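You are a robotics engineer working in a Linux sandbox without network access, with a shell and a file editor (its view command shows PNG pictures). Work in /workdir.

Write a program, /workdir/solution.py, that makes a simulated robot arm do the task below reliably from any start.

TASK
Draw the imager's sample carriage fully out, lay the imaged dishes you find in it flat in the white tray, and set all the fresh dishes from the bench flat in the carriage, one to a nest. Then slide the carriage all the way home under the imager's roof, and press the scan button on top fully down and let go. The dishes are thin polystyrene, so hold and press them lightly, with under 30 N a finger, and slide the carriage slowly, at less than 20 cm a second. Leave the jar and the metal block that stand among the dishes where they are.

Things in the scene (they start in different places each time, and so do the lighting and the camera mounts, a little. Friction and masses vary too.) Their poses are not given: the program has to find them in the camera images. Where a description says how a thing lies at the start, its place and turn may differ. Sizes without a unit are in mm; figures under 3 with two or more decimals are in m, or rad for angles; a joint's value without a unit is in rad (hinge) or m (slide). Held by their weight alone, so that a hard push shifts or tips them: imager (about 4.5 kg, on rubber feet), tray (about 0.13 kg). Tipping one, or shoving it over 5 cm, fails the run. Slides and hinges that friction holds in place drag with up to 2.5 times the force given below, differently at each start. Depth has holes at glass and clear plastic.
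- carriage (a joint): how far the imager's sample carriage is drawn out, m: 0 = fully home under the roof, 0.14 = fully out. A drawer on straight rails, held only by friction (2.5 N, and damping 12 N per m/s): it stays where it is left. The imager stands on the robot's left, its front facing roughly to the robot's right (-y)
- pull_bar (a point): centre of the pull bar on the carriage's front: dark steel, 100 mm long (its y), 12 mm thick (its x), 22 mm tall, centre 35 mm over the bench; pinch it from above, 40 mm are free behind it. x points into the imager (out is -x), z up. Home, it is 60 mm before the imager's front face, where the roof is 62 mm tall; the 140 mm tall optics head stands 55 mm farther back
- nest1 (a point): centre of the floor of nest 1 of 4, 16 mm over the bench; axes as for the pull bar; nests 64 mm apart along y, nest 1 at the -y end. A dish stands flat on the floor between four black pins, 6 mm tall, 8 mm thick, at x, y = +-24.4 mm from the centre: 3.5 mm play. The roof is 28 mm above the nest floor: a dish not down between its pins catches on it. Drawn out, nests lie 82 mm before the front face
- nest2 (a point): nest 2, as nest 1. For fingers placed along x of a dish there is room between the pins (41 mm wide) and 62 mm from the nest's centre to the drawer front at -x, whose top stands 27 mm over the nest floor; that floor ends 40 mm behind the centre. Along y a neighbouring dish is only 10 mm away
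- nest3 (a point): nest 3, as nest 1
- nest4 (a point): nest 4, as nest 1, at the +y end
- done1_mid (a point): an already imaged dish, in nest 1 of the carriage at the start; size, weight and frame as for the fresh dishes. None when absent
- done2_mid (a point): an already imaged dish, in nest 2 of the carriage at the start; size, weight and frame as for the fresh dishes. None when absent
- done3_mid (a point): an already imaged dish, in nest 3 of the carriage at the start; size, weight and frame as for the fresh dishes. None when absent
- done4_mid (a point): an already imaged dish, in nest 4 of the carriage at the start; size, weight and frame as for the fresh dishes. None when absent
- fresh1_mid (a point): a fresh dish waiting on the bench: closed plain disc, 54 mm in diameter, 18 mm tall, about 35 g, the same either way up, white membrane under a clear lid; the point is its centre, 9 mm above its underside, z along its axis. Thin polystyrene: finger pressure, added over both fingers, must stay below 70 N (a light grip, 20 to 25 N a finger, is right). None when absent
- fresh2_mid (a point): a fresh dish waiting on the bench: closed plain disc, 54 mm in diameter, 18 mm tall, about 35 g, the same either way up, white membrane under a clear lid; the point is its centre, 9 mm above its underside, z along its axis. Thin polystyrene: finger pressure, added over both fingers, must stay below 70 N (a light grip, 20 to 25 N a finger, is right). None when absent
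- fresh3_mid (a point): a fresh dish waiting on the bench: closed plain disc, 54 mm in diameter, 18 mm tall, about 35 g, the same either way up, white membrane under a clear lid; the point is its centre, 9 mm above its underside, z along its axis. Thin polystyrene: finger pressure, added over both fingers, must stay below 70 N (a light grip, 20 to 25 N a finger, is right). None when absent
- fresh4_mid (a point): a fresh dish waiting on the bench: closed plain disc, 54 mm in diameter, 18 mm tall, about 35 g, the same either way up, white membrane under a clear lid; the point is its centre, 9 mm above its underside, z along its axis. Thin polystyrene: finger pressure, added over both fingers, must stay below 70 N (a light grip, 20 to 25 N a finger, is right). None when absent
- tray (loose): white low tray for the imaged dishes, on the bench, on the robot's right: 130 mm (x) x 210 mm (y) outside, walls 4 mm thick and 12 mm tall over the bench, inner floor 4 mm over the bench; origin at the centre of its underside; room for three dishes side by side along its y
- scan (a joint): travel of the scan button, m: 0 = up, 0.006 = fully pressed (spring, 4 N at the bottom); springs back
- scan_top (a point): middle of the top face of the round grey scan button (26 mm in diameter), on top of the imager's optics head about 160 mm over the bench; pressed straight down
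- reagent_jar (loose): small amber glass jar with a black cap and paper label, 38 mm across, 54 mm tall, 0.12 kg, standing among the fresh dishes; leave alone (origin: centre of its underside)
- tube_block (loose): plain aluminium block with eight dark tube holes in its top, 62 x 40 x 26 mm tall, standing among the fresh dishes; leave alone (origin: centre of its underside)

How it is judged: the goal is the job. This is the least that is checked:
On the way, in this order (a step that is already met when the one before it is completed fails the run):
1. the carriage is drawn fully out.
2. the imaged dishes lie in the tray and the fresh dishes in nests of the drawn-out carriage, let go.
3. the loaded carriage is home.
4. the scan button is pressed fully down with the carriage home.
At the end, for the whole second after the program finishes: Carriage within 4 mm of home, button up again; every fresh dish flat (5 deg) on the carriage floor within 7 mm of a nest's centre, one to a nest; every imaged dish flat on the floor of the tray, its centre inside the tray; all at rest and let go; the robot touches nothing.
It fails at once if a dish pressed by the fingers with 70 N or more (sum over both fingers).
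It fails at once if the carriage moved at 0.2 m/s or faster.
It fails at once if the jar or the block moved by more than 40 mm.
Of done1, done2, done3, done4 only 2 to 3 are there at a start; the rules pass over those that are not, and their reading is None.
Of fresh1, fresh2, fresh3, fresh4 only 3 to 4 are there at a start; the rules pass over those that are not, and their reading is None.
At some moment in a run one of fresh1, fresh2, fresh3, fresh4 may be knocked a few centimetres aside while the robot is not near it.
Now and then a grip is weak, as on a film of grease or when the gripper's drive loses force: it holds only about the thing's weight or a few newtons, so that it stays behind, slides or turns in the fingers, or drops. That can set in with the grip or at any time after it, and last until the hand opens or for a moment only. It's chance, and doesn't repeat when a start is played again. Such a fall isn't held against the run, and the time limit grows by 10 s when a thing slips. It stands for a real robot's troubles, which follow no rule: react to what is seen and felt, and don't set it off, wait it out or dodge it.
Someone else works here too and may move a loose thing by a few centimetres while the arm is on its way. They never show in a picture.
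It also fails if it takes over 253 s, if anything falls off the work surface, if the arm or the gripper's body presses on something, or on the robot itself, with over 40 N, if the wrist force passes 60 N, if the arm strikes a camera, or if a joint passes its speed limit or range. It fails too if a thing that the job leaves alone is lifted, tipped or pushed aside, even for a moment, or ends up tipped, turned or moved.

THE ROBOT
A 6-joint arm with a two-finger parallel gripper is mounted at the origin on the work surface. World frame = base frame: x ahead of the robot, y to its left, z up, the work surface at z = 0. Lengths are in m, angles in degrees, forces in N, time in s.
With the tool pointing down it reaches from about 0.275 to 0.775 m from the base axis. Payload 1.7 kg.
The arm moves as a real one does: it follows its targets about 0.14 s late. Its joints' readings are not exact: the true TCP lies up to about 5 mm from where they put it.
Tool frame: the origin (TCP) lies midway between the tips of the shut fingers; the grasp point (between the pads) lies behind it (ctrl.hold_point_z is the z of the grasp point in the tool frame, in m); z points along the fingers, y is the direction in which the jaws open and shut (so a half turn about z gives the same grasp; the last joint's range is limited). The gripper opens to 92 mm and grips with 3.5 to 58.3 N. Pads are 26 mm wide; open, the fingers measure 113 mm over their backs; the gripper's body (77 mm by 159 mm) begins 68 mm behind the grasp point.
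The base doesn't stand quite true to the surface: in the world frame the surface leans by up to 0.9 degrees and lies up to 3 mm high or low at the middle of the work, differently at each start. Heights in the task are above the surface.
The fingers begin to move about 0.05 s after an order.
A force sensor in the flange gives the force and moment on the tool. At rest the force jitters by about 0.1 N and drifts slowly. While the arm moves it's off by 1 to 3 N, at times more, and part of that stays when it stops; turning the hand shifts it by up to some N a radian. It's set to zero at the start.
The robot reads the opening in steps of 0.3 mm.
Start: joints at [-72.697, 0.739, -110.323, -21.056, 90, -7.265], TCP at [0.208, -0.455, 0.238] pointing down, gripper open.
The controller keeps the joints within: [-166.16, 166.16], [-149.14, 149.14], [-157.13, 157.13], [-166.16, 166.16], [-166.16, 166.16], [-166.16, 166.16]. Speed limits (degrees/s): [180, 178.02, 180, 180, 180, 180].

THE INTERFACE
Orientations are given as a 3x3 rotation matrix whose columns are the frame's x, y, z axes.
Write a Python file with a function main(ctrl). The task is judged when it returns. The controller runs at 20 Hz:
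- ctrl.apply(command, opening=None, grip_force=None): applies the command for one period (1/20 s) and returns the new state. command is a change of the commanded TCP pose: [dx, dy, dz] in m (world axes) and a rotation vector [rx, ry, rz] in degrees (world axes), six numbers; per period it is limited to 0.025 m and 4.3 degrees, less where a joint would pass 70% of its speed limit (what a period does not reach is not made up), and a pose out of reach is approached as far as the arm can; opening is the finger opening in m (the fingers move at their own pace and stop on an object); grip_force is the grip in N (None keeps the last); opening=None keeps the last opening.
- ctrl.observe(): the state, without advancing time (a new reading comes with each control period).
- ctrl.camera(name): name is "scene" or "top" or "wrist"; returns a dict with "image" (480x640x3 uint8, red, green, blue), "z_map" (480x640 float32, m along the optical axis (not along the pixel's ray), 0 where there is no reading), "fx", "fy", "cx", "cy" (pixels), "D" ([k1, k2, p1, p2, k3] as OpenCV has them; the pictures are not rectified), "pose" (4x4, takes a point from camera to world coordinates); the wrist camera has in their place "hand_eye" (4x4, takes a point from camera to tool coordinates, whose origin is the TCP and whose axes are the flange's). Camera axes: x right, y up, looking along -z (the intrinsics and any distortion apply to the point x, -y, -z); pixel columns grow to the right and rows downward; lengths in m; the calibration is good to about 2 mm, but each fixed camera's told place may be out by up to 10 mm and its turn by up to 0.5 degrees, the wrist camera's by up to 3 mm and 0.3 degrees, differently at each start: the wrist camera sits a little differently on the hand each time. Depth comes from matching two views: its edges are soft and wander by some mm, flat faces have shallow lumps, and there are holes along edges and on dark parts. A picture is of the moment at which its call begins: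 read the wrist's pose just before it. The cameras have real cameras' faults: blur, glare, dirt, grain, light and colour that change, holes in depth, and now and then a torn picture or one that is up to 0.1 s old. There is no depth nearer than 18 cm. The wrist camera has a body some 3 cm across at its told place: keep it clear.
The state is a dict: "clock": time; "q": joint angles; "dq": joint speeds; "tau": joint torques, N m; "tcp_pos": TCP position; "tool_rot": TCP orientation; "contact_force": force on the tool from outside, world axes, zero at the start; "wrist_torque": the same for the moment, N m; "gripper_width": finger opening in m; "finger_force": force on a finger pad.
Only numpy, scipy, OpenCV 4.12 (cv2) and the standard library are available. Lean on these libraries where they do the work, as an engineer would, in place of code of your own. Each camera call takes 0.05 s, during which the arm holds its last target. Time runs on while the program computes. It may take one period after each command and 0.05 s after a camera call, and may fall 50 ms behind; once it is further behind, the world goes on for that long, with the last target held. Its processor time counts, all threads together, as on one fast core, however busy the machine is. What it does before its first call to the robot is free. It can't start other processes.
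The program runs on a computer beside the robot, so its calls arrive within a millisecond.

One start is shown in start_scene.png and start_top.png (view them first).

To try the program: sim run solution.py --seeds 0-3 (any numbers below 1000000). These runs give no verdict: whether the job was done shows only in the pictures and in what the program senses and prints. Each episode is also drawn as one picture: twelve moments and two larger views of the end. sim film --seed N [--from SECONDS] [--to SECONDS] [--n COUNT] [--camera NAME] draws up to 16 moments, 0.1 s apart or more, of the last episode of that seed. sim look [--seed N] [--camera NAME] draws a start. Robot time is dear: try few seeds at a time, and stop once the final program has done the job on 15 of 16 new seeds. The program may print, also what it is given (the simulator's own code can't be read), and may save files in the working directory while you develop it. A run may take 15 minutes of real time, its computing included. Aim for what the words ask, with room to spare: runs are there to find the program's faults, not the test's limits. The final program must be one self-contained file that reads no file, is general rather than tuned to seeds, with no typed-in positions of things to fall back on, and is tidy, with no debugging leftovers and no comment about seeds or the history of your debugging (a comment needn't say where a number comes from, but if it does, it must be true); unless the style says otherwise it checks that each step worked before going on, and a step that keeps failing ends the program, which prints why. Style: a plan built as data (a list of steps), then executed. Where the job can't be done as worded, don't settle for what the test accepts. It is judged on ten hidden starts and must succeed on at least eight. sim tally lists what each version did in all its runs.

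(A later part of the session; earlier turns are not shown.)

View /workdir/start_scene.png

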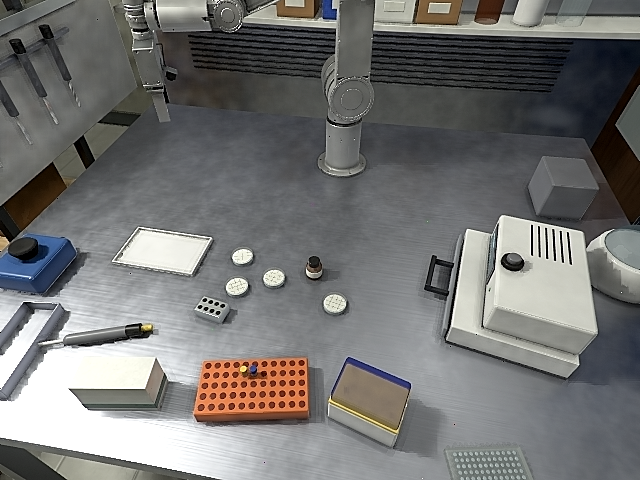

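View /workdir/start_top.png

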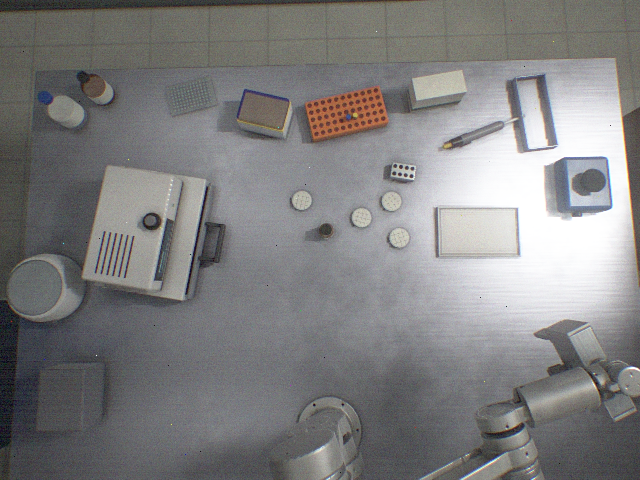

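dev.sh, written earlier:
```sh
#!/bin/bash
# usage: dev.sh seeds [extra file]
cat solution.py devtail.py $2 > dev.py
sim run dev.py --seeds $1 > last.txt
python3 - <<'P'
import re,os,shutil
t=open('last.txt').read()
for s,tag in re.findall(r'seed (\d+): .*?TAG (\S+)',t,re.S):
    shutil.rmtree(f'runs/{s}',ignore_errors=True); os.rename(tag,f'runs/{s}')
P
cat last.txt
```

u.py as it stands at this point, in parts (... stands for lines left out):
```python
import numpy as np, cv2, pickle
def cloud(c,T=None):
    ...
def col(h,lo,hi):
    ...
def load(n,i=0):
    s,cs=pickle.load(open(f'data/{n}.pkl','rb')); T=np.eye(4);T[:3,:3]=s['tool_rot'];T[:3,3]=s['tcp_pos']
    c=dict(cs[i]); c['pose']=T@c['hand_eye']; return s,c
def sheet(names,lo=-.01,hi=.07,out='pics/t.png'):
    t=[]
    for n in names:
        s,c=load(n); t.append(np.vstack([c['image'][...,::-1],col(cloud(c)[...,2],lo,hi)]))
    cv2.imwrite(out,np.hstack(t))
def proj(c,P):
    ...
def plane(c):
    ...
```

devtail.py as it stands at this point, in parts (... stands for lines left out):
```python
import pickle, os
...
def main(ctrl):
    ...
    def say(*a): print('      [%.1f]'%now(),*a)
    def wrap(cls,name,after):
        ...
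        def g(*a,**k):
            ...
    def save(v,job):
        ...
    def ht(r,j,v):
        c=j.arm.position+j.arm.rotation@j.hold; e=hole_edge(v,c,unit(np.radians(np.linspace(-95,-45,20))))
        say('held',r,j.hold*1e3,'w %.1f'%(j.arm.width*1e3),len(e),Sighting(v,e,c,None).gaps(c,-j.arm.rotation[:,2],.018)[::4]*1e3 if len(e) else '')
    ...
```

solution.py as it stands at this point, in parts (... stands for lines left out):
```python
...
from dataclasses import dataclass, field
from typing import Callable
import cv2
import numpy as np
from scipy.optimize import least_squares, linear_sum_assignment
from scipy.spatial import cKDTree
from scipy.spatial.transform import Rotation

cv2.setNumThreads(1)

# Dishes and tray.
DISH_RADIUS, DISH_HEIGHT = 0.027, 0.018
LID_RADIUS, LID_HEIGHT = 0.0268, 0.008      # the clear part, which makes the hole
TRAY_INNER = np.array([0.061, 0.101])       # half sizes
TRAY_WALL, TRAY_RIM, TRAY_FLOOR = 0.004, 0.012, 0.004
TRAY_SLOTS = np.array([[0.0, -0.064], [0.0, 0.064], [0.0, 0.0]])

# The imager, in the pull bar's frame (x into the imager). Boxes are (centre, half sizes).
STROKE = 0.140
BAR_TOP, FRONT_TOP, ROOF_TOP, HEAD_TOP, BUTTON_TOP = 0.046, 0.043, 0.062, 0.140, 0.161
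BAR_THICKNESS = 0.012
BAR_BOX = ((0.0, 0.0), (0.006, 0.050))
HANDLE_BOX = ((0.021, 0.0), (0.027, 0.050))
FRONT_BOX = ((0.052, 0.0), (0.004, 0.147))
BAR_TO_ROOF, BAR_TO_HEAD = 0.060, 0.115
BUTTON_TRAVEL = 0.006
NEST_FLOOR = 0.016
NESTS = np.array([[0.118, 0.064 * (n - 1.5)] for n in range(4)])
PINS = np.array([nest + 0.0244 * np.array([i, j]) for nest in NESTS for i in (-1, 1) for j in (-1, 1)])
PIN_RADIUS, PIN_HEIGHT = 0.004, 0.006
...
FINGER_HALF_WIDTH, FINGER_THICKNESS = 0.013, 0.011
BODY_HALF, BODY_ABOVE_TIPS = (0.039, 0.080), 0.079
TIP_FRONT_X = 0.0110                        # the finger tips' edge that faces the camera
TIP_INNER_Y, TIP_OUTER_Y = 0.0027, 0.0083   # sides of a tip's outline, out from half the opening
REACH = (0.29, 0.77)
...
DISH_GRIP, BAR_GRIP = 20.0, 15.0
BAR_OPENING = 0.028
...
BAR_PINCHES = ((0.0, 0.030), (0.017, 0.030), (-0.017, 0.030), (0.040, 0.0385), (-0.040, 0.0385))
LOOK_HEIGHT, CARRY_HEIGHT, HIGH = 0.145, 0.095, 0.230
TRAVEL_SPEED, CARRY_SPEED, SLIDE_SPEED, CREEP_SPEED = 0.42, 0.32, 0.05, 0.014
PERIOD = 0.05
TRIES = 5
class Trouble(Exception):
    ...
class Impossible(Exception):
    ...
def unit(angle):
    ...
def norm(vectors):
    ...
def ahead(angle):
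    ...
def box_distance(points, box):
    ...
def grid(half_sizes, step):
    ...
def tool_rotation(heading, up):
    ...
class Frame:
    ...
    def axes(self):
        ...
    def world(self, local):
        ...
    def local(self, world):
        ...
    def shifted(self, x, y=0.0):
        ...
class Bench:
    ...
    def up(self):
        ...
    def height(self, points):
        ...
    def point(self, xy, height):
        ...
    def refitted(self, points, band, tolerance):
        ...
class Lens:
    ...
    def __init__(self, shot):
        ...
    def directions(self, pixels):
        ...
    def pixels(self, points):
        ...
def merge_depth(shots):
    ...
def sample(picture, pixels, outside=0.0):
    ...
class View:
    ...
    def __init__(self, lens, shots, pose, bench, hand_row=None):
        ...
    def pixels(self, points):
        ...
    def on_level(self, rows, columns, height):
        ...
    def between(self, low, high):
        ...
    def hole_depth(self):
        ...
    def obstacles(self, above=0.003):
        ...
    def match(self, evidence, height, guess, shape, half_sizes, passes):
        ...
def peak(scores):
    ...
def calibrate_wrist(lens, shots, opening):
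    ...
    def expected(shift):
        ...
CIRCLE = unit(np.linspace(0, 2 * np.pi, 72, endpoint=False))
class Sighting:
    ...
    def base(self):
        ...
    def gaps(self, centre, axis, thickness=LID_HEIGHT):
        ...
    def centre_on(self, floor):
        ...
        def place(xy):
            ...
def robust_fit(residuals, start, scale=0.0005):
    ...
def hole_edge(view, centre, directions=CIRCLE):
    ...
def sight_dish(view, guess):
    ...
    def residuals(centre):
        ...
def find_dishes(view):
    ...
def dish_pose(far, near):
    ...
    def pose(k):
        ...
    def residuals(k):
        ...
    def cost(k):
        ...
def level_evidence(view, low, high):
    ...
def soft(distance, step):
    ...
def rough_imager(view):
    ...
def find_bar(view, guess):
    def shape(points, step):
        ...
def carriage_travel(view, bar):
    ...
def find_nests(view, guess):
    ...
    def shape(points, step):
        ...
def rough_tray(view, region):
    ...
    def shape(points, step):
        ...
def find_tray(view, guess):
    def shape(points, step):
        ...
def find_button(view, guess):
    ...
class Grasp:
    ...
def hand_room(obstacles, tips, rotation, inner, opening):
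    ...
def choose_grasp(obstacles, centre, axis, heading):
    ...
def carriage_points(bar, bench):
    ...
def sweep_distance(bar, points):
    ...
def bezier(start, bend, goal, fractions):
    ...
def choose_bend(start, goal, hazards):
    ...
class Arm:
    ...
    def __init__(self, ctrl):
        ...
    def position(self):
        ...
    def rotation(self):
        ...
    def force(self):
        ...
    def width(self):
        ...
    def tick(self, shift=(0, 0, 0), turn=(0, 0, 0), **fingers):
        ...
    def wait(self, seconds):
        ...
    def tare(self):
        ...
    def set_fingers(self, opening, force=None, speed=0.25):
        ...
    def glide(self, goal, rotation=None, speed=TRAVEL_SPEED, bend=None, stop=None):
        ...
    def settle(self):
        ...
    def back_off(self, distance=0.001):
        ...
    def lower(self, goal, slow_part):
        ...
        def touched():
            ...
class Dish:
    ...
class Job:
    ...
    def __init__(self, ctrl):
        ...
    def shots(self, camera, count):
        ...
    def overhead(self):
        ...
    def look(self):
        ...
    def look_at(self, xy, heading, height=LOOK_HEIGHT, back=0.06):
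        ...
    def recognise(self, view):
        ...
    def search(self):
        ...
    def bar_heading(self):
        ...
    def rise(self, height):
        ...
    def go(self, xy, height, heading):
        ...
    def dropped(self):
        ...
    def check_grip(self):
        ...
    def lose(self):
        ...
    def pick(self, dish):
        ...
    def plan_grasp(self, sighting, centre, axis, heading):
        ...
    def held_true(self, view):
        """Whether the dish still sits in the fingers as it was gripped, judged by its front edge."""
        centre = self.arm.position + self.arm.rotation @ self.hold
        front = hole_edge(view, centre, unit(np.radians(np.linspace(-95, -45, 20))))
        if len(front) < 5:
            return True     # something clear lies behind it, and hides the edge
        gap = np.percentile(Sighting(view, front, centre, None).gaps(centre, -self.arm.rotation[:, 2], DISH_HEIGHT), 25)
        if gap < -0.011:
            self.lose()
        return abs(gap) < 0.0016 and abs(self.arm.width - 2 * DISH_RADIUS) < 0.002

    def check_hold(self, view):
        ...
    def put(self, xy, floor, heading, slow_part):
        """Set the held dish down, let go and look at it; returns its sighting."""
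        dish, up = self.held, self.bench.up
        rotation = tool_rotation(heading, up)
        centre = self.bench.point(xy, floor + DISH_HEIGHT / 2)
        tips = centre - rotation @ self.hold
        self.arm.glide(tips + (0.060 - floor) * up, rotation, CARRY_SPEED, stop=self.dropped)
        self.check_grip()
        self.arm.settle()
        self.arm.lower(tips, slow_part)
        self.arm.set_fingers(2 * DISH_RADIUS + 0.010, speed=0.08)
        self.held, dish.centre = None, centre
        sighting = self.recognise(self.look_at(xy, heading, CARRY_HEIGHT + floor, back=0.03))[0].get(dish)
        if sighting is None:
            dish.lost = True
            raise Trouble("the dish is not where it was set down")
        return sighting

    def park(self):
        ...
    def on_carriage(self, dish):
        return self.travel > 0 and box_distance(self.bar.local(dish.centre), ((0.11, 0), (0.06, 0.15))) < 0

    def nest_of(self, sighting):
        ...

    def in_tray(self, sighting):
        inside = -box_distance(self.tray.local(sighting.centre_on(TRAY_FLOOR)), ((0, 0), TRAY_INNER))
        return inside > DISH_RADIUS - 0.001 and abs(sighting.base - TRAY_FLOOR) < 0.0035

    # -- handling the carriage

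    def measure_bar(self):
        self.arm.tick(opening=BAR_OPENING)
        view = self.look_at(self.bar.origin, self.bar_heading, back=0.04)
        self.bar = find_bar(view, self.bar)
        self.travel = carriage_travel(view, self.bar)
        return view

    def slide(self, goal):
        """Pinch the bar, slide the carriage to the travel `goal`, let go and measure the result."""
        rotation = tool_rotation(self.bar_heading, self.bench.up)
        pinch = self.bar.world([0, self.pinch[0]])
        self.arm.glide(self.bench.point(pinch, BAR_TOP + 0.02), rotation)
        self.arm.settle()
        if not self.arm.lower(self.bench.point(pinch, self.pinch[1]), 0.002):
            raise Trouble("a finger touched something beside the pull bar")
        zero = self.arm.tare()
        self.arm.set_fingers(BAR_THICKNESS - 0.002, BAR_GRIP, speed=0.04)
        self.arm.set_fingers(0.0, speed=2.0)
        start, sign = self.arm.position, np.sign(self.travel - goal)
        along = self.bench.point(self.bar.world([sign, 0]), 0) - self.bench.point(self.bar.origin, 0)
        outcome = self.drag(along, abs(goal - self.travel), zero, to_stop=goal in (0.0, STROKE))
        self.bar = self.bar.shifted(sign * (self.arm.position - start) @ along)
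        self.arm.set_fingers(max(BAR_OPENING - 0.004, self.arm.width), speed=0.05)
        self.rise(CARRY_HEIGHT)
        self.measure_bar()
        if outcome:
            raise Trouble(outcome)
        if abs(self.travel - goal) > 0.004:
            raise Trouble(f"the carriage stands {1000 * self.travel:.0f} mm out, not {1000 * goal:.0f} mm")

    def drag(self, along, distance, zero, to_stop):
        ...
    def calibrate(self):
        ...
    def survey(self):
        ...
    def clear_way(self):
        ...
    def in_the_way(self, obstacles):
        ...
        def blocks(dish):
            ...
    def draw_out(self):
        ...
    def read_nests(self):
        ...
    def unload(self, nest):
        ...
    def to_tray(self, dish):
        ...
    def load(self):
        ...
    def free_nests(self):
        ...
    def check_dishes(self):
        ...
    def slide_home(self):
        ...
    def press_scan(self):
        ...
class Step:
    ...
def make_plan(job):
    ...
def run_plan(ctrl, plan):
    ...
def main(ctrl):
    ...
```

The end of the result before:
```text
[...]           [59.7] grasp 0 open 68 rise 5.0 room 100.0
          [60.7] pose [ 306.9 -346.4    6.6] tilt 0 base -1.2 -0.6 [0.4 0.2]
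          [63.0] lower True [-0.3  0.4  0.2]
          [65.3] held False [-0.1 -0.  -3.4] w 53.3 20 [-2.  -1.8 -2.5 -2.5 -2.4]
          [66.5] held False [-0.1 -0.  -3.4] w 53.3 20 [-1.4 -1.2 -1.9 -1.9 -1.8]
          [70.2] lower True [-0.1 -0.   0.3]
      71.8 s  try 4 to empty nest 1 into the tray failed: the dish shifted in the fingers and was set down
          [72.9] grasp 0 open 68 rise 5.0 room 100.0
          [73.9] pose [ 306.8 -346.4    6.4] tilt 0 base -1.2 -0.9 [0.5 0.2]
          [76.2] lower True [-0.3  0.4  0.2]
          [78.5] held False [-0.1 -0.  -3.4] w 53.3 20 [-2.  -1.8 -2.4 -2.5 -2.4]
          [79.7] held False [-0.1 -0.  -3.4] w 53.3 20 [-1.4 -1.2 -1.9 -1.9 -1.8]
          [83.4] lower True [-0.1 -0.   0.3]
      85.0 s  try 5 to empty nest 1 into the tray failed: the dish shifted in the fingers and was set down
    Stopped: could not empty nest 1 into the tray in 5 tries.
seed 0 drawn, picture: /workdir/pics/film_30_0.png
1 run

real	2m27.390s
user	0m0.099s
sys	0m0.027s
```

```bash
cd /workdir; ls runs/0; cat > v.py <<'E'
import pickle,glob,numpy as np,solution as S,cv2
from u import col
np.set_printoptions(precision=2,suppress=True,linewidth=220)
LL={}
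def lv(seed,t):
    fs=sorted(glob.glob(f'runs/{seed}/*.pkl')); f=min(fs,key=lambda f:abs(float(f.split('/')[-1][:-4])-t)) if not isinstance(t,str) else t
    d=pickle.load(open(f,'rb')); k=d['shots'][0]['fx']
    if k not in LL: LL[k]=S.Lens(d['shots'][0])
    v=S.View(LL[k],d['shots'],d['pose'],S.Bench(*d['bench']),d['row']); v.d=d; v.name=f; return v
def tile(v,lo=-.01,hi=.06):
    im=v.shots[0]['image'][...,::-1].copy(); h=col(v.height,lo,hi)
    for s in S.find_dishes(v):
        q=v.pixels(s.centre+np.c_[.027*S.CIRCLE,np.full(72,.009)]).astype(np.int32); cv2.polylines(h,[q],True,(255,255,255),1); cv2.putText(h,'%.1f'%(s.base*1e3),tuple(q.mean(0).astype(int)-[20,0]),0,.5,(255,255,255))
    if v.d['hold'] is not None:
        s=v.d['s']
        for dz in(.009,-.009):
            q=v.pixels(s['tcp_pos']+(v.d['hold']+np.c_[.027*S.CIRCLE,np.full(72,dz)])@s['tool_rot'].T).astype(np.int32)
            for x in(im,h): cv2.polylines(x,[q],True,(0,0,255),1)
    cv2.putText(im,v.name,(5,470),0,.6,(0,255,255),2)
    return np.vstack([im,h])
def show(seed,ts,out='pics/t.png'): cv2.imwrite(out,np.hstack([tile(lv(seed,t)) for t in ts]))
E
python3 -c "
from v import *
show(0,[25.7,27,19])
T=[tile(lv(0,t)) for t in (25.7,27)]
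cv2.imwrite('pics/a.png',np.hstack([cv2.resize(np.vstack([x[210:390,270:480],x[690:780,270:480]]),None,fx=4,fy=4) for x in T]))"
```

View /workdir/pics/t.png

View /workdir/pics/a.png

```text
000.6.pkl
003.5.pkl
004.8.pkl
005.9.pkl
014.9.pkl
016.1.pkl
017.3.pkl
018.1.pkl
019.0.pkl
025.8.pkl
027.0.pkl
032.3.pkl
033.3.pkl
034.4.pkl
038.9.pkl
040.2.pkl
045.5.pkl
046.5.pkl
047.6.pkl
052.1.pkl
053.4.pkl
058.7.pkl
059.7.pkl
060.7.pkl
065.3.pkl
066.5.pkl
071.8.pkl
072.9.pkl
073.9.pkl
078.5.pkl
079.7.pkl
085.0.pkl
log.pk
```

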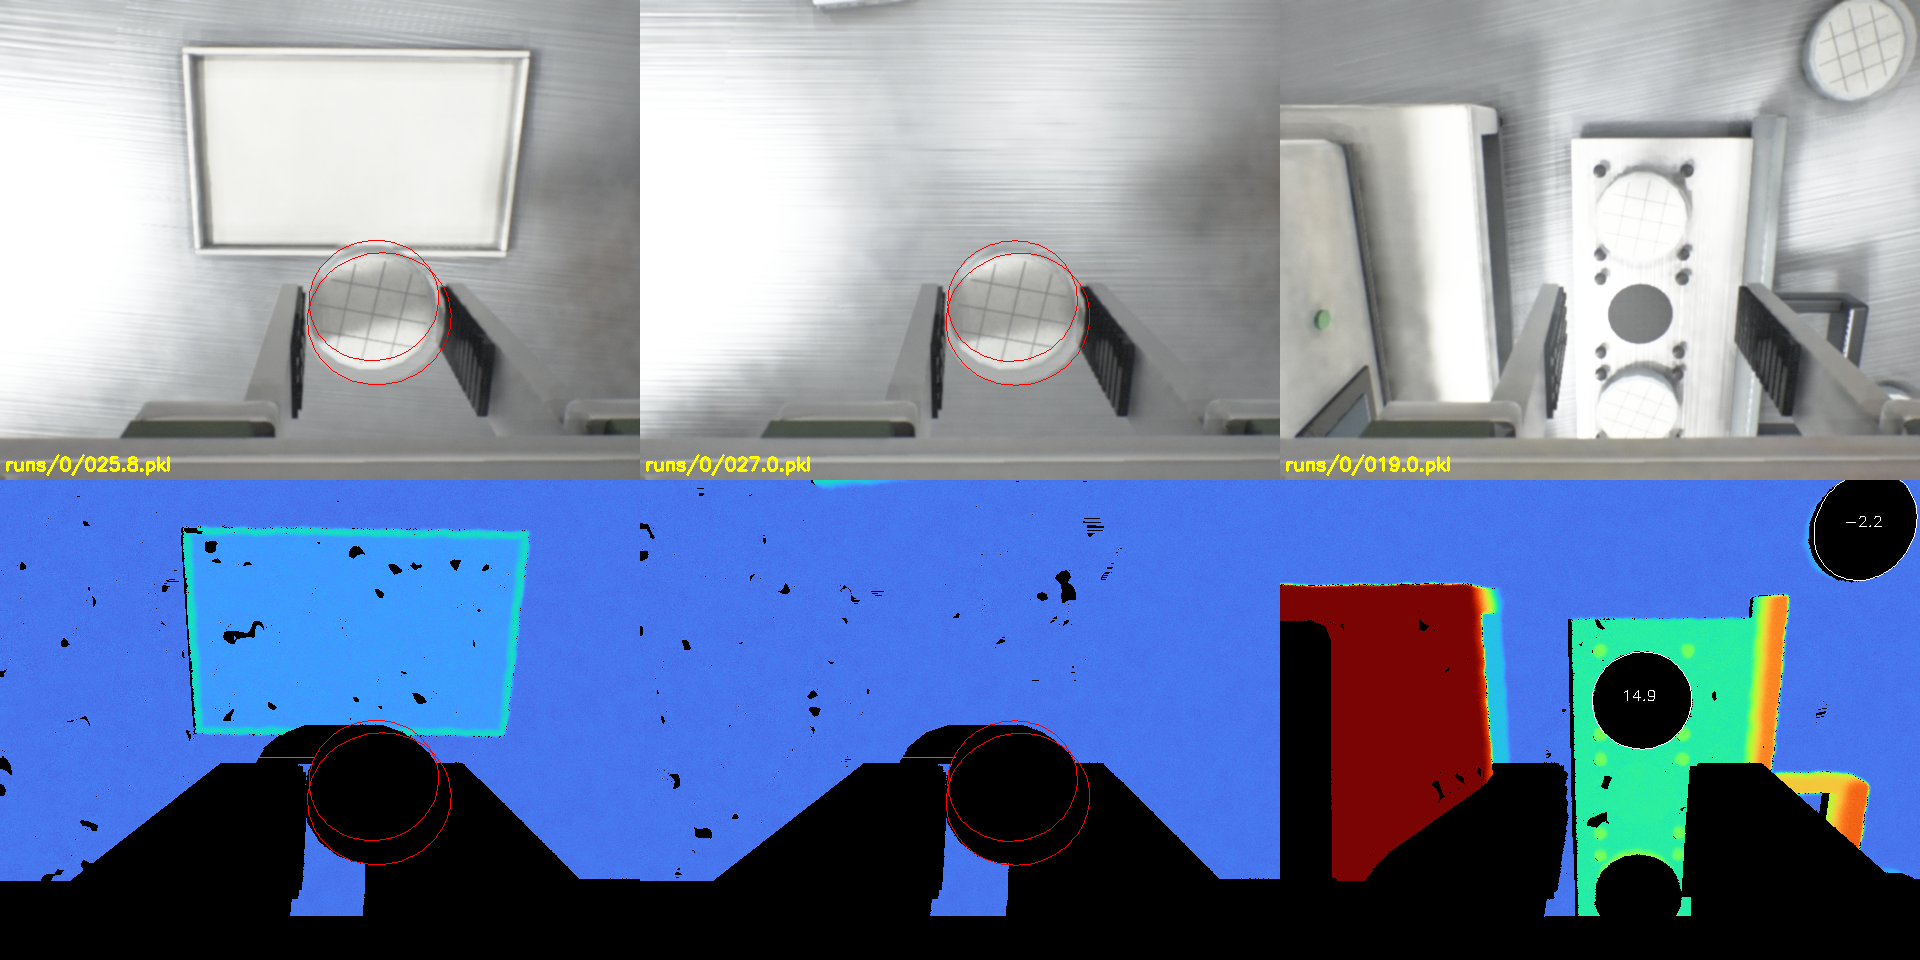

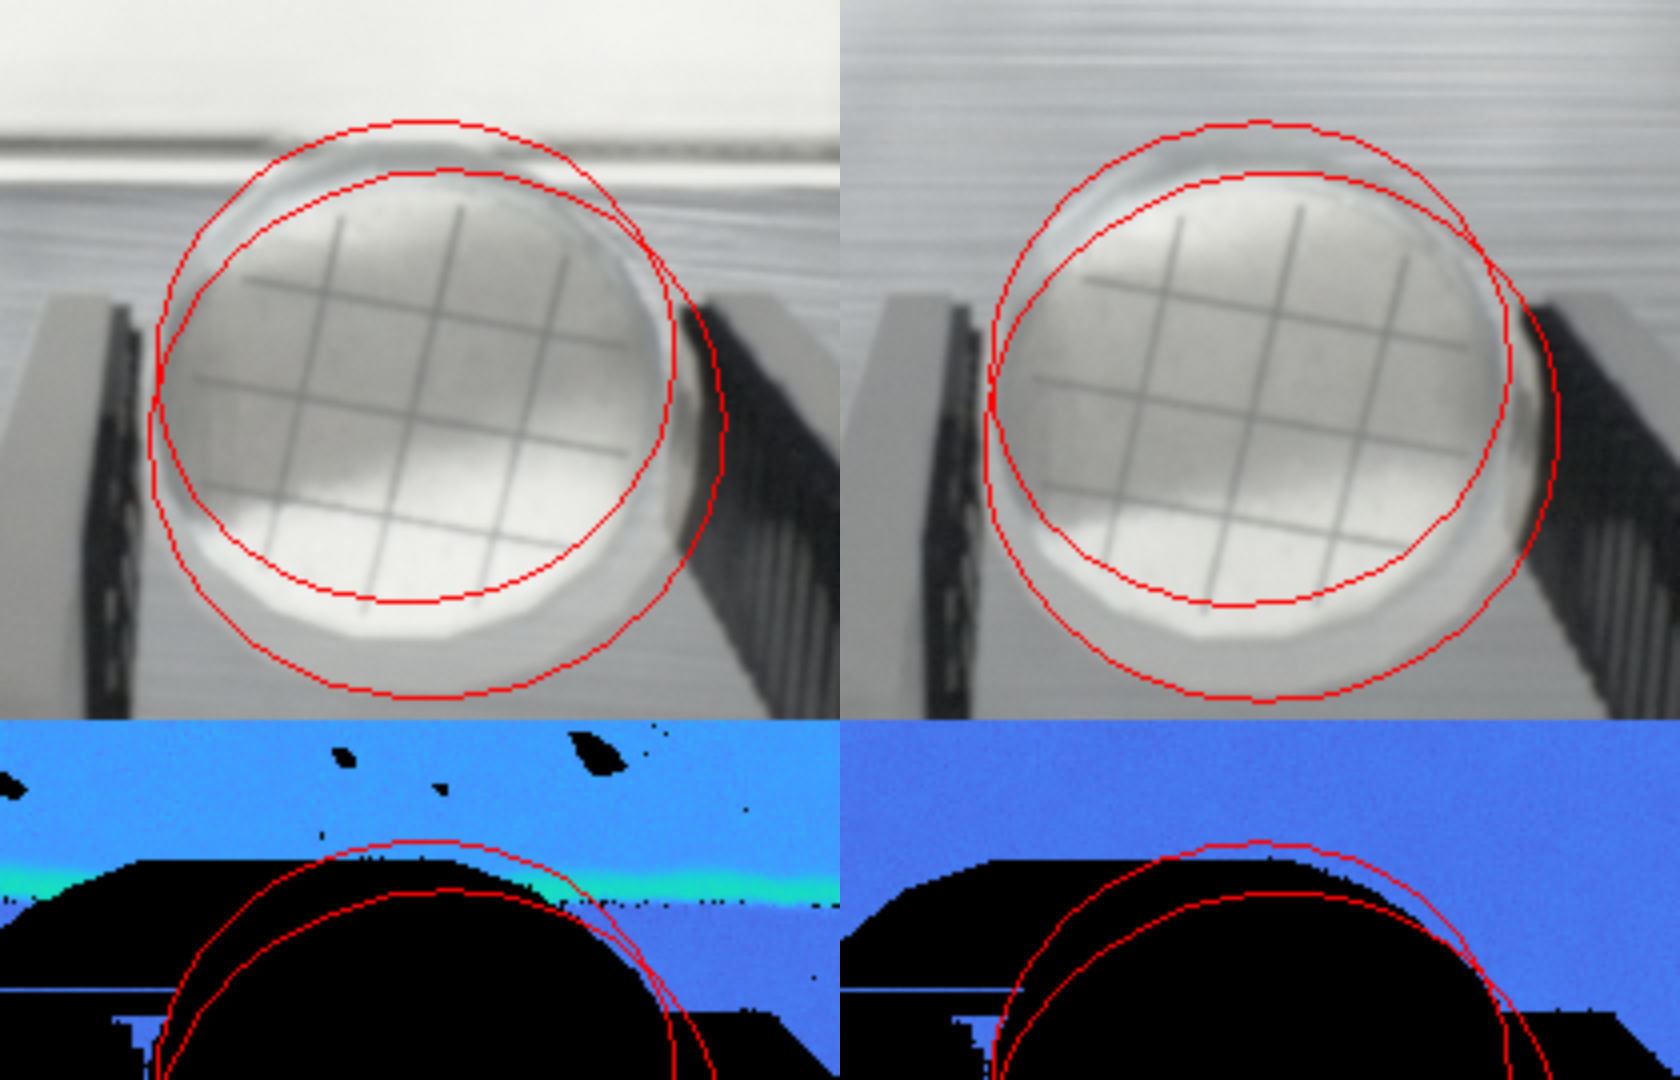

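```bash
cd /workdir; cat > rep.py <<'E'
class Ed:
    def __init__(s,f='solution.py'): s.f=f; s.s=open(f).read()
    def __call__(s,a,b):
        assert s.s.count(a)==1,(s.s.count(a),a); s.s=s.s.replace(a,b); open(s.f,'w').write(s.s)
E
python3 - <<'E'
from rep import Ed
rep=Ed()
rep("TRAY_INNER =","BASE_INSET = 0.0016                         # the opaque part below it is this much narrower\nTRAY_INNER =")
rep('''        centre = self.arm.position + self.arm.rotation @ self.hold
        front''','''        to_tool = view.turn @ self.hand_eye[:3, :3].T
        centre = view.eye + to_tool @ (self.hold - self.hand_eye[:3, 3])
        front''')
rep("gap = np.percentile(Sighting(view, front, centre, None).gaps(centre, -self.arm.rotation[:, 2], DISH_HEIGHT), 25)",
"held = Sighting(view, front, centre, -to_tool[:, 2])\n        gap = np.percentile(held.gaps(centre, held.axis, DISH_HEIGHT), 40) + BASE_INSET")
rep("centre = self.bench.point(xy, floor + DISH_HEIGHT / 2)\n        tips = centre - rotation @ self.hold","centre = self.bench.point(xy, floor + DISH_HEIGHT / 2)\n        tips = centre - rotation @ self.hold + 0.0006 * up")
rep('''        self.bar = find_bar(view, self.bar)
        self.travel = carriage_travel(view, self.bar)
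''','''        self.move_bar(find_bar(view, self.bar))
        if self.travel < STROKE / 2:
            self.travel = carriage_travel(view, self.bar)
''')
rep('''    def measure_bar(self):''','''    def move_bar(self, bar):
        self.travel -= self.bar.local(bar.origin)[0]
        self.bar = bar

    def measure_bar(self):''')
rep("self.bar = self.bar.shifted(sign * (self.arm.position - start) @ along)","self.move_bar(self.bar.shifted(sign * (self.arm.position - start) @ along))")
rep("return self.travel > 0 and","return self.travel > STROKE / 2 and")
rep=Ed('devtail.py')
rep("c=j.arm.position+j.arm.rotation@j.hold;","c=v.eye+v.turn@j.hand_eye[:3,:3].T@(j.hold-j.hand_eye[:3,3]);")
E
time ./dev.sh 0,15,22,4 || true
```

```text
seed 0: ran (145.7 s, 1.55 s of it while the program computed)
  peaks (forces smoothed over 0.04 s; joint_speed as a share of its limit): {'wrist_N': 17.37, 'joint_speed': 0.51}; upsets: ['fresh2 knocked at 44.5 s']
  printed:
    TAG runs/0.3625_-0.0163
       0.4 s  done: calibrate the wrist camera
       0.6 s  done: survey the bench
          [6.0] bar [511.1 243.4] 78.2 travel 0.2 (0.0, 0.03)
       6.0 s  done: clear the carriage's way
          [8.0] lower True [ 0.3 -0.2  1. ]
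          [13.0] drag None [484.3 104.2  31.8] [ 5.3 12.1 -8.1]
          [15.0] bar [484.  106.7] 78.2 travel 139.5 (0.0, 0.03)
      15.0 s  done: draw the carriage out
      17.4 s  done: find the imaged dishes
          [18.1] grasp -12 open 68 rise 5.0 room 5.7
          [19.1] pose [599.  205.2  25.9] tilt 0 base 15.3 15.0 [-0.1 -0. ]
          [21.3] lower True [ 0.2 -1.1  0.5]
          [25.8] held True [-0.  -0.  -3.5] w 53.0 20 [-1.5 -1.2 -2.  -1.9 -1.8]
          [30.1] lower False [ 0.  -0.2  0.9]
          [31.7] tray True [  1.8 -63.8] base 3.8
      31.7 s  done: empty nest 1 into the tray
      31.7 s  done: empty nest 2 into the tray
          [34.7] grasp -12 open 68 rise 5.0 room 4.5
          [35.7] pose [476.4 228.6  25.2] tilt 0 base 14.2 13.7 [0.2 0.1]
          [37.9] lower True [ 0.1 -1.   0.4]
          [42.4] held True [ 0.1 -0.  -3.6] w 53.3 20 [-1.1 -1.7 -1.6 -2.  -1.5]
          [46.4] lower True [-0.6  0.2 -0. ]
          [48.0] tray True [ 1.2 64. ] base 2.5
      48.0 s  done: empty nest 3 into the tray
      48.0 s  done: empty nest 4 into the tray
          [50.4] grasp 0 open 68 rise 5.0 room 100.0
          [51.4] pose [348.4  75.   10.8] tilt 0 base -0.0 -0.1 [0.  0.7]
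          [53.8] lower True [ 0.2 -1.   0.6]
      55.3 s  try 1 to load fresh dish 1, if there is one failed: the grip on the dish is not firm
          [56.6] grasp 0 open 68 rise 5.0 room 100.0
          [57.6] pose [514.8 -64.8   7.9] tilt 0 base -1.5 -1.3 [0.  0.4]
          [59.8] lower True [-0.3 -0.1  0.4]
          [63.2] held True [-0.  -0.  -3.4] w 53.3 20 [-1.  -1.8 -1.9 -2.4 -1.5]
          [65.7] lower True [ 0.1 -0.7  0.3]
          [67.4] nest 3 [ 0.6 -0.2] base 13.8
      67.4 s  done: load fresh dish 1, if there is one
          [69.2] grasp 0 open 68 rise 5.0 room 14.6
          [70.1] pose [664.5  73.    7.9] tilt 0 base -2.3 -1.7 [0.  0.1]
          [72.3] lower True [-0.6 -0.3 -0. ]
          [75.4] held True [ 0.  -0.  -3.5] w 53.3 20 [10.1  7.2  2.6 -1.9 -1.8]
          [77.9] lower True [ 0.  -0.7  0.3]
          [79.6] nest 2 [ 0.9 -0.3] base 13.4
      79.6 s  done: load fresh dish 2, if there is one
          [81.1] grasp 0 open 68 rise 5.0 room 100.0
          [82.2] pose [348.5  76.8  10.9] tilt 0 base -0.3 -0.1 [0.1 0.1]
          [84.5] lower True [ 0.1 -1.1  0.6]
          [87.1] held True [-0.2 -0.  -3.3] w 53.3 20 [10.7  7.7  2.6 -2.4 -1.6]
          [89.6] lower True [ 0.1 -0.7  0.4]
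          [91.3] nest 1 [ 0.8 -0. ] base 15.2
      91.3 s  done: load fresh dish 3, if there is one
      91.3 s  done: load fresh dish 4, if there is one
          [92.2] nest 1 [0.8 0.1] base 14.8
          [93.5] nest None [ 0.9 -0. ] base 12.0
          [93.5] nest 3 [ 0.9 -0.1] base 14.1
      93.6 s  try 1 to check the nests and the tray failed: a dish is out of place
          [94.4] grasp -11 open 64 rise 10.5 room 8.0
          [95.3] pose [474.9 228.4  25.1] tilt 0 base 13.1 13.6 [ 0.3 -0.2]
          [97.5] lower True [ 0.4 -1.   0.6]
          [99.5] held False [-0.1 -0.   2.1] w 53.0 20 [ 8.7  6.2  2.6 -1.6 -1.8]
          [101.1] held True [-0.1 -0.   2.1] w 53.0 20 [-1.6 -1.4 -1.7 -1.8 -1.8]
          [103.7] lower True [-0.1 -1.2  0. ]
     105.3 s  try 2 to check the nests and the tray failed: the dish shifted in the fingers and was set down
          [106.3] grasp 0 open 68 rise 5.0 room 53.6
          [107.3] pose [296.4 359.3  10.8] tilt 0 base -1.7 -2.2 [0.3 0. ]
          [109.6] lower True [ 0.4 -0.8  0.5]
          [112.4] held True [-0.1 -0.  -3.3] w 53.3 20 [11.3  8.4  3.9 -1.3 -2.2]
          [114.9] lower True [ 0.1 -0.7  0.3]
          [116.5] nest 2 [ 0.6 -0.2] base 13.4
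          [117.8] nest 1 [0.9 0. ] base 15.5
          [119.0] nest None [0.8 0. ] base 12.5
          [119.0] nest 3 [ 0.4 -0.1] base 14.1
     119.1 s  try 3 to check the nests and the tray failed: a dish is out of place
          [119.9] grasp -12 open 64 rise 10.5 room 8.1
          [120.9] pose [475.  228.3  25.7] tilt 0 base 13.3 14.2 [ 0.1 -0.2]
          [123.1] lower True [ 0.3 -0.8  0.6]
          [125.1] held True [-0.2 -0.   2.1] w 52.7 20 [ 8.8  6.5  3.  -1.3 -2. ]
          [127.6] lower True [ 0.1 -0.7  0.3]
          [129.3] nest 2 [ 0.9 -0.1] base 13.6
          [130.3] nest 1 [1.  0.1] base 14.3
          [131.5] nest None [ 0.9 -0. ] base 13.0
          [131.5] nest 3 [ 1.  -0.2] base 13.5
     131.7 s  try 4 to check the nests and the tray failed: a dish is out of place
          [132.6] grasp -11 open 64 rise 10.5 room 19.2
          [133.5] pose [474.8 228.4  25.3] tilt 0 base 13.6 13.7 [ 0.2 -0.1]
          [135.7] lower True [ 0.3 -1.   0.6]
          [137.7] held True [-0.1 -0.   2.1] w 53.0 20 [ 8.5  6.2  2.6 -1.7 -1.5]
          [140.2] lower True [ 0.1 -0.7  0.4]
          [141.9] nest 2 [ 1.  -0.6] base 14.1
          [142.9] nest 1 [0.8 0.1] base 14.7
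          [144.1] nest None [ 0.9 -0.5] base 12.7
          [144.1] nest 3 [ 1.  -0.1] base 14.2
     144.3 s  try 5 to check the nests and the tray failed: a dish is out of place
    Stopped: could not check the nests and the tray in 5 tries.
seed 15: ran (172.58 s, 1.03 s of it while the program computed)
  peaks (forces smoothed over 0.04 s; joint_speed as a share of its limit): {'wrist_N': 16.62, 'joint_speed': 0.51}; upsets: ['fresh3 knocked at 31.7 s']
  printed:
    TAG runs/0.3480_-0.0063
       0.4 s  done: calibrate the wrist camera
       0.6 s  done: survey the bench
          [5.8] bar [520.1 168.3] 78.4 travel 0.1 (0.0, 0.03)
          [6.9] grasp -15 open 68 rise 5.0 room 16.2
          [7.9] pose [587.5 113.6   5.4] tilt 0 base -0.7 -0.9 [-0.8 -0.6]
          [10.2] lower True [-0.1 -1.1  0.4]
          [13.0] held True [-0.1 -0.  -3.4] w 53.3 20 [-1.1 -1.7 -1.6 -2.1 -1.5]
          [15.7] lower True [-0.2 -0.2  0.3]
          [18.9] grasp 0 open 68 rise 5.0 room 100.0
          [20.0] pose [498.3  62.6   4.7] tilt 0 base -2.1 -1.3 [-0.6  0.2]
          [22.2] lower True [-0.2 -0.4  0.5]
          [25.0] held True [-0.1 -0.  -3.4] w 53.3 20 [-1.  -1.3 -1.6 -1.8 -1.5]
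          [27.7] lower True [ 0.2 -0.2  0.7]
          [33.2] bar [520.4 168.1] 79.2 travel -0.1 (0.0, 0.03)
      33.3 s  done: clear the carriage's way
          [35.3] lower True [ 0.7 -0.2  1.3]
          [40.3] drag None [495.6  29.4  27. ] [ 5.8 12.5 -8.1]
          [42.3] bar [494.9  31.4] 78.9 travel 138.9 (0.0, 0.03)
      42.3 s  done: draw the carriage out
      44.6 s  done: find the imaged dishes
          [45.4] grasp -11 open 68 rise 5.0 room 6.8
          [46.3] pose [611.9 129.6  21.1] tilt 0 base 14.8 14.7 [-0.3 -0.2]
          [48.5] lower True [ 0.5 -1.2  0.8]
          [52.8] held True [-0.3 -0.  -3.3] w 53.0 20 [-0.5 -1.1 -1.  -1.9 -1.3]
          [56.9] lower True [ 0.6 -0.3  1.1]
          [58.6] tray True [  1.9 -64.2] base 3.5
      58.6 s  done: empty nest 1 into the tray
      58.6 s  done: empty nest 2 into the tray
      58.6 s  done: empty nest 3 into the tray
          [61.0] grasp -11 open 68 rise 5.0 room 6.7
          [62.0] pose [422.  162.9  20.1] tilt 0 base 13.8 13.1 [ 0.1 -0.1]
          [64.3] lower True [ 0.5 -1.1  0.8]
          [68.1] held True [-0.3 -0.  -3.2] w 53.3 20 [-0.9 -1.5 -1.4 -1.5 -1.3]
          [72.2] lower True [-0.4  0.5  0.2]
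          [73.9] tray True [ 1.2 64.1] base 2.4
      73.9 s  done: empty nest 4 into the tray
          [76.0] grasp 38 open 68 rise 5.0 room 15.5
          [77.5] pose [513.4 -84.6   2.6] tilt 0 base -1.4 -1.6 [0.4 0.7]
          [79.8] lower True [ 0.2 -0.1  0.8]
          [83.0] held True [-0.2 -0.  -3.1] w 53.0 20 [-1.  -1.3 -1.5 -1.8 -1.7]
          [85.5] lower True [ 0.4 -0.8  0.6]
          [87.3] nest 3 [ 0.5 -0.7] base 13.4
      87.3 s  done: load fresh dish 1, if there is one
          [89.1] grasp 0 open 68 rise 5.0 room 45.3
          [90.2] pose [ 503.  -156.1    2.9] tilt 0 base -0.4 -0.4 [-0.2  0. ]
          [92.4] lower True [ 0.2 -0.1  0.8]
          [95.7] held True [-0.5 -0.  -3.1] w 53.0 20 [10.7  8.5  4.5 -1.3 -1.6]
          [98.2] lower True [ 0.3 -0.9  0.6]
          [99.9] nest 2 [ 0.4 -0.6] base 15.4
      99.9 s  done: load fresh dish 2, if there is one
          [101.4] grasp 0 open 68 rise 5.0 room 100.0
          [102.6] pose [358.8  23.8   4.6] tilt 0 base -1.2 -1.0 [ 0.2 -0.1]
          [104.9] lower True [ 0.4 -0.2  0.9]
          [107.4] held False [-0.6 -0.  -3. ] w 53.3 20 [10.8  8.6  4.9 -0.4 -1.8]
          [109.1] held True [-0.6 -0.  -3. ] w 53.3 20 [-1.1 -1.3 -1.6 -1.8 -1.7]
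          [111.9] lower True [ 0.3 -0.2  0.7]
     113.6 s  try 1 to load fresh dish 3, if there is one failed: the dish shifted in the fingers and was set down
          [115.3] grasp 0 open 68 rise 5.0 room 100.0
          [116.3] pose [647.2 -45.2   4.1] tilt 0 base -0.2 -0.3 [-0.4  0.1]
          [118.5] lower True [-0.  -0.1  0.6]
          [121.4] held True [-0.4 -0.  -3.1] w 53.0 20 [10.3  8.   4.1 -1.  -1.2]
          [123.9] lower True [ 0.3 -0.8  0.6]
          [125.6] nest 1 [ 0.4 -0.4] base 14.8
     125.6 s  done: load fresh dish 3, if there is one
          [127.3] grasp 0 open 68 rise 5.0 room 100.0
          [128.4] pose [368.3  -7.1   4.4] tilt 0 base -1.0 -0.9 [ 0. -0.]
          [130.7] lower True [ 0.4 -0.2  0.9]
          [133.5] held False [-0.6 -0.  -3. ] w 53.3 20 [10.8  8.5  4.5 -0.4 -1.5]
          [135.2] held True [-0.6 -0.  -3. ] w 53.3 20 [-1.1 -1.3 -1.6 -1.8 -1.7]
          [137.9] lower True [ 0.1 -0.2  0.6]
     139.7 s  try 1 to load fresh dish 4, if there is one failed: the dish shifted in the fingers and was set down
          [140.7] grasp 0 open 68 rise 5.0 room 100.0
          [141.7] pose [651.2 -38.4   3.4] tilt 0 base -0.9 -1.1 [-0.4 -0. ]
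          [143.9] lower True [-0.  -0.1  0.5]
          [146.6] held True [-0.4 -0.  -3.1] w 53.0 20 [10.3  8.   3.8 -1.  -1.6]
          [149.3] lower True [ 0.3 -0.9  0.6]
          [150.9] nest 0 [ 0.8 -0.4] base 14.3
     150.9 s  done: load fresh dish 4, if there is one
          [151.9] nest 1 [ 0.6 -0.3] base 14.9
          [151.9] nest 0 [ 0.7 -0.3] base 14.5
          [153.1] nest 2 [ 0.6 -0.2] base 15.5
          [153.1] nest 3 [ 1.1 -0.4] base 13.9
     153.3 s  done: check the nests and the tray
          [154.5] bar [495.2  31.3] 78.8 travel 137.7 (0.0, 0.03)
          [156.5] lower True [ 0.7 -0.4  1.3]
          [161.4] drag None [520.5 166.6  28.3] [ -9.9 -13.5   5. ]
          [163.4] bar [520.6 168.2] 78.4 travel 0.0 (0.0, 0.03)
     163.4 s  done: slide the carriage home
     171.2 s  done: press the scan button
    The job is done.
seed 22: ran (160.84 s, 1.19 s of it while the program computed)
  peaks (forces smoothed over 0.04 s; joint_speed as a share of its limit): {'wrist_N': 19.42, 'joint_speed': 0.45}
  printed:
    TAG runs/0.3512_-0.0038
       0.4 s  done: calibrate the wrist camera
       0.6 s  done: survey the bench
          [5.9] bar [526.4 211.8] 92.9 travel 0.2 (0.0, 0.03)
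          [7.3] grasp 0 open 68 rise 5.0 room 100.0
          [8.3] pose [432.9  88.2   4.9] tilt 0 base -2.6 -1.2 [ 0.1 -0.2]
          [10.6] lower True [-0.1 -0.2  0.5]
          [13.0] held True [-0.2 -0.  -3.4] w 53.3 20 [-1.3 -1.8 -2.3 -2.2 -1.6]
          [15.7] lower True [-0.2 -0.1  0.4]
          [21.3] bar [526.5 211.9] 93.2 travel 0.1 (0.017, 0.03)
      21.4 s  done: clear the carriage's way
          [23.4] lower True [ 0.4 -0.2  1.1]
          [28.5] drag None [518.6  69.7  26.5] [ 1.6 13.5 -0.5]
          [30.5] bar [535.3  73.1] 92.9 travel 139.2 (0.017, 0.03)
      30.5 s  done: draw the carriage out
      33.0 s  done: find the imaged dishes
          [33.8] grasp 3 open 68 rise 5.0 room 6.5
          [34.7] pose [621.2 195.4  18.1] tilt 0 base 14.6 14.6 [ 0.1 -0.2]
          [36.9] lower True [-0.1 -0.3  0.5]
          [41.9] held True [ 0.1 -0.  -3.5] w 53.0 20 [-1.4 -1.6 -2.1 -2.3 -1.6]
          [46.0] lower True [0.1 0.  0.3]
          [47.6] tray True [  1.6 -63.8] base 3.0
      47.6 s  done: empty nest 1 into the tray
          [50.6] grasp -4 open 68 rise 5.0 room 4.0
          [51.6] pose [558.9 189.7  16.8] tilt 0 base 13.7 12.6 [ 0.2 -0.1]
          [53.8] lower True [-0.3 -0.3  0.3]
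          [58.9] held True [ 0.2 -0.  -3.7] w 53.3 20 [-1.5 -1.7 -1.9 -2.  -1.6]
          [63.0] lower True [-0.1  0.1  0.3]
          [64.7] tray True [ 1.  63.9] base 2.5
      64.7 s  done: empty nest 2 into the tray
      64.7 s  done: empty nest 3 into the tray
          [67.2] grasp 3 open 68 rise 5.0 room 6.3
          [68.3] pose [433.  183.1  20.3] tilt 0 base 15.2 14.8 [ 0.1 -0.1]
          [70.5] lower True [-0.1 -0.3  0.5]
          [75.2] held True [ 0.  -0.  -3.4] w 53.5 20 [-1.4 -2.  -1.8 -2.3 -1.8]
          [79.2] lower True [0.  0.1 0.3]
          [80.8] tray True [1.4 0.3] base 4.0
      80.8 s  done: empty nest 4 into the tray
          [83.2] grasp 0 open 68 rise 5.0 room 30.6
          [84.2] pose [536.7 -75.3   4.1] tilt 0 base -1.5 -1.6 [0.4 0.2]
          [86.4] lower True [-0.2  0.   0.5]
          [89.5] held True [-0.1 -0.  -3.4] w 53.3 20 [-1.7 -1.8 -2.  -2.2 -2. ]
          [92.1] lower True [-0.3 -0.3  0.3]
          [93.9] nest 3 [ 1.2 -0.1] base 13.9
      93.9 s  done: load fresh dish 1, if there is one
          [95.8] grasp 0 open 68 rise 5.0 room 100.0
          [96.9] pose [ 398.5 -155.1    6.7] tilt 0 base -0.3 -0.7 [0.5 0.1]
          [99.1] lower True [-0.   0.   0.5]
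          [102.5] held True [-0.2 -0.  -3.3] w 53.3 20 [ 9.6  5.9  1.1 -2.1 -2. ]
          [105.3] lower True [-0.2 -0.3  0.3]
          [107.0] nest 2 [1.1 0.2] base 14.7
     107.0 s  done: load fresh dish 2, if there is one
          [109.1] grasp 0 open 68 rise 5.0 room 14.8
          [110.1] pose [ 575.9 -237.8    3.4] tilt 0 base -2.4 -2.4 [0.4 0.1]
          [112.3] lower True [-0.2  0.1  0.3]
          [116.3] held True [-0.1 -0.  -3.4] w 53.3 20 [ 9.9  6.6  1.6 -2.2 -1.7]
          [118.8] lower True [-0.1 -0.3  0.4]
          [120.5] nest None [0.9 0.1] base 13.0
     120.5 s  try 1 to load fresh dish 3, if there is one failed: the dish is not down between its pins
          [121.4] grasp 3 open 64 rise 10.5 room 7.9
          [122.4] pose [558.5 192.1  17.2] tilt 0 base 12.9 13.0 [ 0.2 -0.1]
          [124.6] lower True [-0.  -0.3  0.5]
          [126.7] held True [-0. -0.  2.] w 53.0 20 [ 7.6  4.7  0.9 -2.2 -1.7]
          [129.4] lower True [-0.1 -0.3  0.4]
          [131.0] nest None [ 0.8 -0.1] base 12.9
     131.0 s  try 2 to load fresh dish 3, if there is one failed: the dish is not down between its pins
          [132.0] grasp -87 open 68 rise 5.0 room 7.0
          [134.3] pose [561.9 192.3  17.4] tilt 0 base 13.4 13.1 [-2.8 -0.4]
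          [136.2] lower False [ 2.3 -0.1 14. ]
     136.7 s  try 3 to load fresh dish 3, if there is one failed: a finger touched something beside the dish
          [139.1] grasp 3 open 68 rise 5.0 room 8.1
          [140.0] pose [558.7 191.9  17.2] tilt 0 base 13.9 12.9 [0.4 0.1]
          [142.2] lower True [-0.2 -0.2  0.4]
          [144.4] held True [ 0.2 -0.  -3.6] w 53.3 20 [ 8.5  5.5  1.  -2.  -1.6]
          [147.0] lower True [-0.2 -0.3  0.3]
          [148.8] nest None [ 0.8 -0.2] base 13.0
     148.8 s  try 4 to load fresh dish 3, if there is one failed: the dish is not down between its pins
          [149.8] grasp 3 open 64 rise 10.5 room 8.2
          [150.8] pose [558.8 192.   17.5] tilt 0 base 12.8 13.3 [ 0.2 -0.1]
          [153.0] lower True [-0.  -0.3  0.6]
          [155.1] held True [-0.  -0.   2.1] w 53.0 20 [ 8.   5.4  1.1 -2.2 -1.7]
          [157.7] lower True [-0.1 -0.3  0.4]
          [159.4] nest None [1.2 0. ] base 13.1
     159.4 s  try 5 to load fresh dish 3, if there is one failed: the dish is not down between its pins
    Stopped: could not load fresh dish 3, if there is one in 5 tries.
seed 4: ran (141.47 s, 0.97 s of it while the program computed)
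  peaks (forces smoothed over 0.04 s; joint_speed as a share of its limit): {'wrist_N': 14.6, 'joint_speed': 0.45}
  printed:
    TAG runs/0.3528_-0.0041
       0.4 s  done: calibrate the wrist camera
       0.6 s  done: survey the bench
          [5.7] bar [458.4 161.9] 80.3 travel 0.2 (0.0, 0.03)
          [6.9] grasp 45 open 68 rise 5.0 room 14.6
          [8.3] pose [492.4  93.4   8.2] tilt 0 base -3.0 -2.1 [0.8 1.7]
          [10.6] lower True [-0.7 -0.3  0.1]
          [13.5] held True [ 0.1 -0.  -3.4] w 53.3 20 [-1.4 -1.6 -1.6 -2.1 -1.7]
          [16.2] lower True [-0.6 -0.1 -0. ]
          [22.1] bar [458.  161.9] 80.3 travel 0.2 (0.0, 0.03)
      22.1 s  done: clear the carriage's way
          [24.2] lower True [ 0.4 -0.2  1. ]
          [29.2] drag None [434.9  22.3  32.3] [ 1.3 13.  -4.8]
          [31.1] bar [435.3  24.8] 79.8 travel 139.1 (0.0, 0.03)
      31.1 s  done: draw the carriage out
      33.6 s  done: find the imaged dishes
          [34.3] grasp -10 open 68 rise 5.0 room 7.7
          [35.3] pose [549.2 124.6  23.8] tilt 0 base 14.5 14.3 [-0.  -0.1]
          [37.5] lower True [ 0.1 -0.4  0.6]
          [42.2] held True [-0.2 -0.  -3.4] w 53.0 20 [-1.  -1.6 -1.9 -2.2 -1.4]
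          [46.3] lower True [ 0.  -0.   0.7]
          [47.9] tray True [  1.7 -63.8] base 3.4
      47.9 s  done: empty nest 1 into the tray
          [50.7] grasp -10 open 64 rise 10.5 room 7.5
          [51.7] pose [485.2 136.1  23.1] tilt 0 base 13.2 12.9 [ 0.2 -0. ]
          [53.9] lower True [ 0.2 -0.4  0.7]
          [58.3] held True [-0.3 -0.   2.2] w 53.0 20 [-1.1 -1.7 -1.6 -1.7 -1.3]
          [62.4] lower True [-0.   0.1  0.3]
          [63.9] tray True [ 1.3 63.6] base 2.7
      63.9 s  done: empty nest 2 into the tray
      63.9 s  done: empty nest 3 into the tray
      63.9 s  done: empty nest 4 into the tray
          [66.7] grasp 0 open 68 rise 5.0 room 100.0
          [67.8] pose [ 563.3 -168.4    9.1] tilt 0 base -0.5 -1.0 [-0.1  0.2]
          [70.0] lower True [-0.5  0.1  0.2]
          [73.7] held True [-0.  -0.  -3.5] w 53.3 20 [-1.  -1.  -1.7 -1.7 -1.6]
          [76.3] lower True [-0.1 -0.4  0.4]
          [78.1] nest 3 [ 1.3 -0.8] base 14.5
      78.1 s  done: load fresh dish 1, if there is one
          [80.1] grasp 0 open 68 rise 5.0 room 22.8
          [81.1] pose [ 432.9 -218.    10.4] tilt 0 base -1.6 -1.4 [0.3 0.1]
          [83.4] lower True [-0.6  0.5  0.1]
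          [87.0] held True [-0.1 -0.  -3.4] w 53.3 20 [10.6  7.1  1.5 -2.2 -1.6]
          [89.6] lower True [-0.  -0.4  0.4]
          [91.3] nest 2 [ 1.3 -0.2] base 13.8
      91.3 s  done: load fresh dish 2, if there is one
          [93.0] grasp 0 open 68 rise 5.0 room 100.0
          [94.0] pose [591.7 -45.1   7.3] tilt 0 base -2.7 -2.1 [ 0. -0.]
          [96.2] lower True [-0.7 -0.1  0. ]
          [99.2] held True [ 0.  -0.  -3.5] w 53.3 20 [ 9.1  6.2  1.6 -2.1 -1.7]
          [101.8] lower True [-0.1 -0.3  0.4]
          [103.5] nest None [ 1.  -0.2] base 12.5
     103.5 s  try 1 to load fresh dish 3, if there is one failed: the dish is not down between its pins
          [104.5] grasp -10 open 64 rise 10.5 room 8.0
          [105.5] pose [485.7 135.6  23. ] tilt 0 base 13.1 12.8 [ 0.2 -0. ]
          [107.7] lower True [ 0.2 -0.4  0.7]
          [109.7] held True [-0.3 -0.   2.2] w 53.3 20 [ 7.2  4.8  0.6 -2.2 -1.8]
          [112.1] lower True [-0.  -0.3  0.4]
          [113.8] nest None [ 1.2 -0.1] base 12.4
     113.8 s  try 2 to load fresh dish 3, if there is one failed: the dish is not down between its pins
          [114.7] grasp -10 open 64 rise 10.5 room 8.1
          [115.7] pose [485.8 135.8  23. ] tilt 0 base 13.1 12.9 [ 0.3 -0. ]
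          [117.9] lower True [ 0.1 -0.4  0.7]
          [119.9] held True [-0.3 -0.   2.2] w 53.0 20 [ 7.6  4.5  0.6 -2.2 -1.8]
          [122.4] lower True [-0.1 -0.3  0.4]
          [124.1] nest None [ 0.8 -0.4] base 12.8
     124.1 s  try 3 to load fresh dish 3, if there is one failed: the dish is not down between its pins
          [125.1] grasp -10 open 64 rise 10.5 room 8.2
          [126.1] pose [485.9 135.4  23.2] tilt 0 base 13.1 13.0 [ 0.2 -0. ]
          [128.3] lower True [ 0.1 -0.4  0.7]
     129.6 s  try 4 to load fresh dish 3, if there is one failed: the grip on the dish is not firm
          [130.7] grasp -10 open 64 rise 10.5 room 7.9
          [131.7] pose [486.1 136.6  23. ] tilt 0 base 12.6 12.8 [ 0.3 -0. ]
          [133.9] lower True [ 0.1 -0.4  0.6]
          [135.9] held True [-0.2 -0.   2.1] w 53.0 20 [ 7.5  4.8  0.6 -1.8 -1.8]
          [138.4] lower True [-0.1 -0.3  0.4]
          [140.1] nest None [ 1.  -0.2] base 12.6
     140.1 s  try 5 to load fresh dish 3, if there is one failed: the dish is not down between its pins
    Stopped: could not load fresh dish 3, if there is one in 5 tries.
seed 0 drawn, picture: /workdir/pics/film_34_0.png
seed 4 drawn, picture: /workdir/pics/film_34_4.png
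seed 15 drawn, picture: /workdir/pics/film_34_15.png
seed 22 drawn, picture: /workdir/pics/film_34_22.png
4 run

real	5m15.809s
user	0m0.080s
sys	0m0.040s
```

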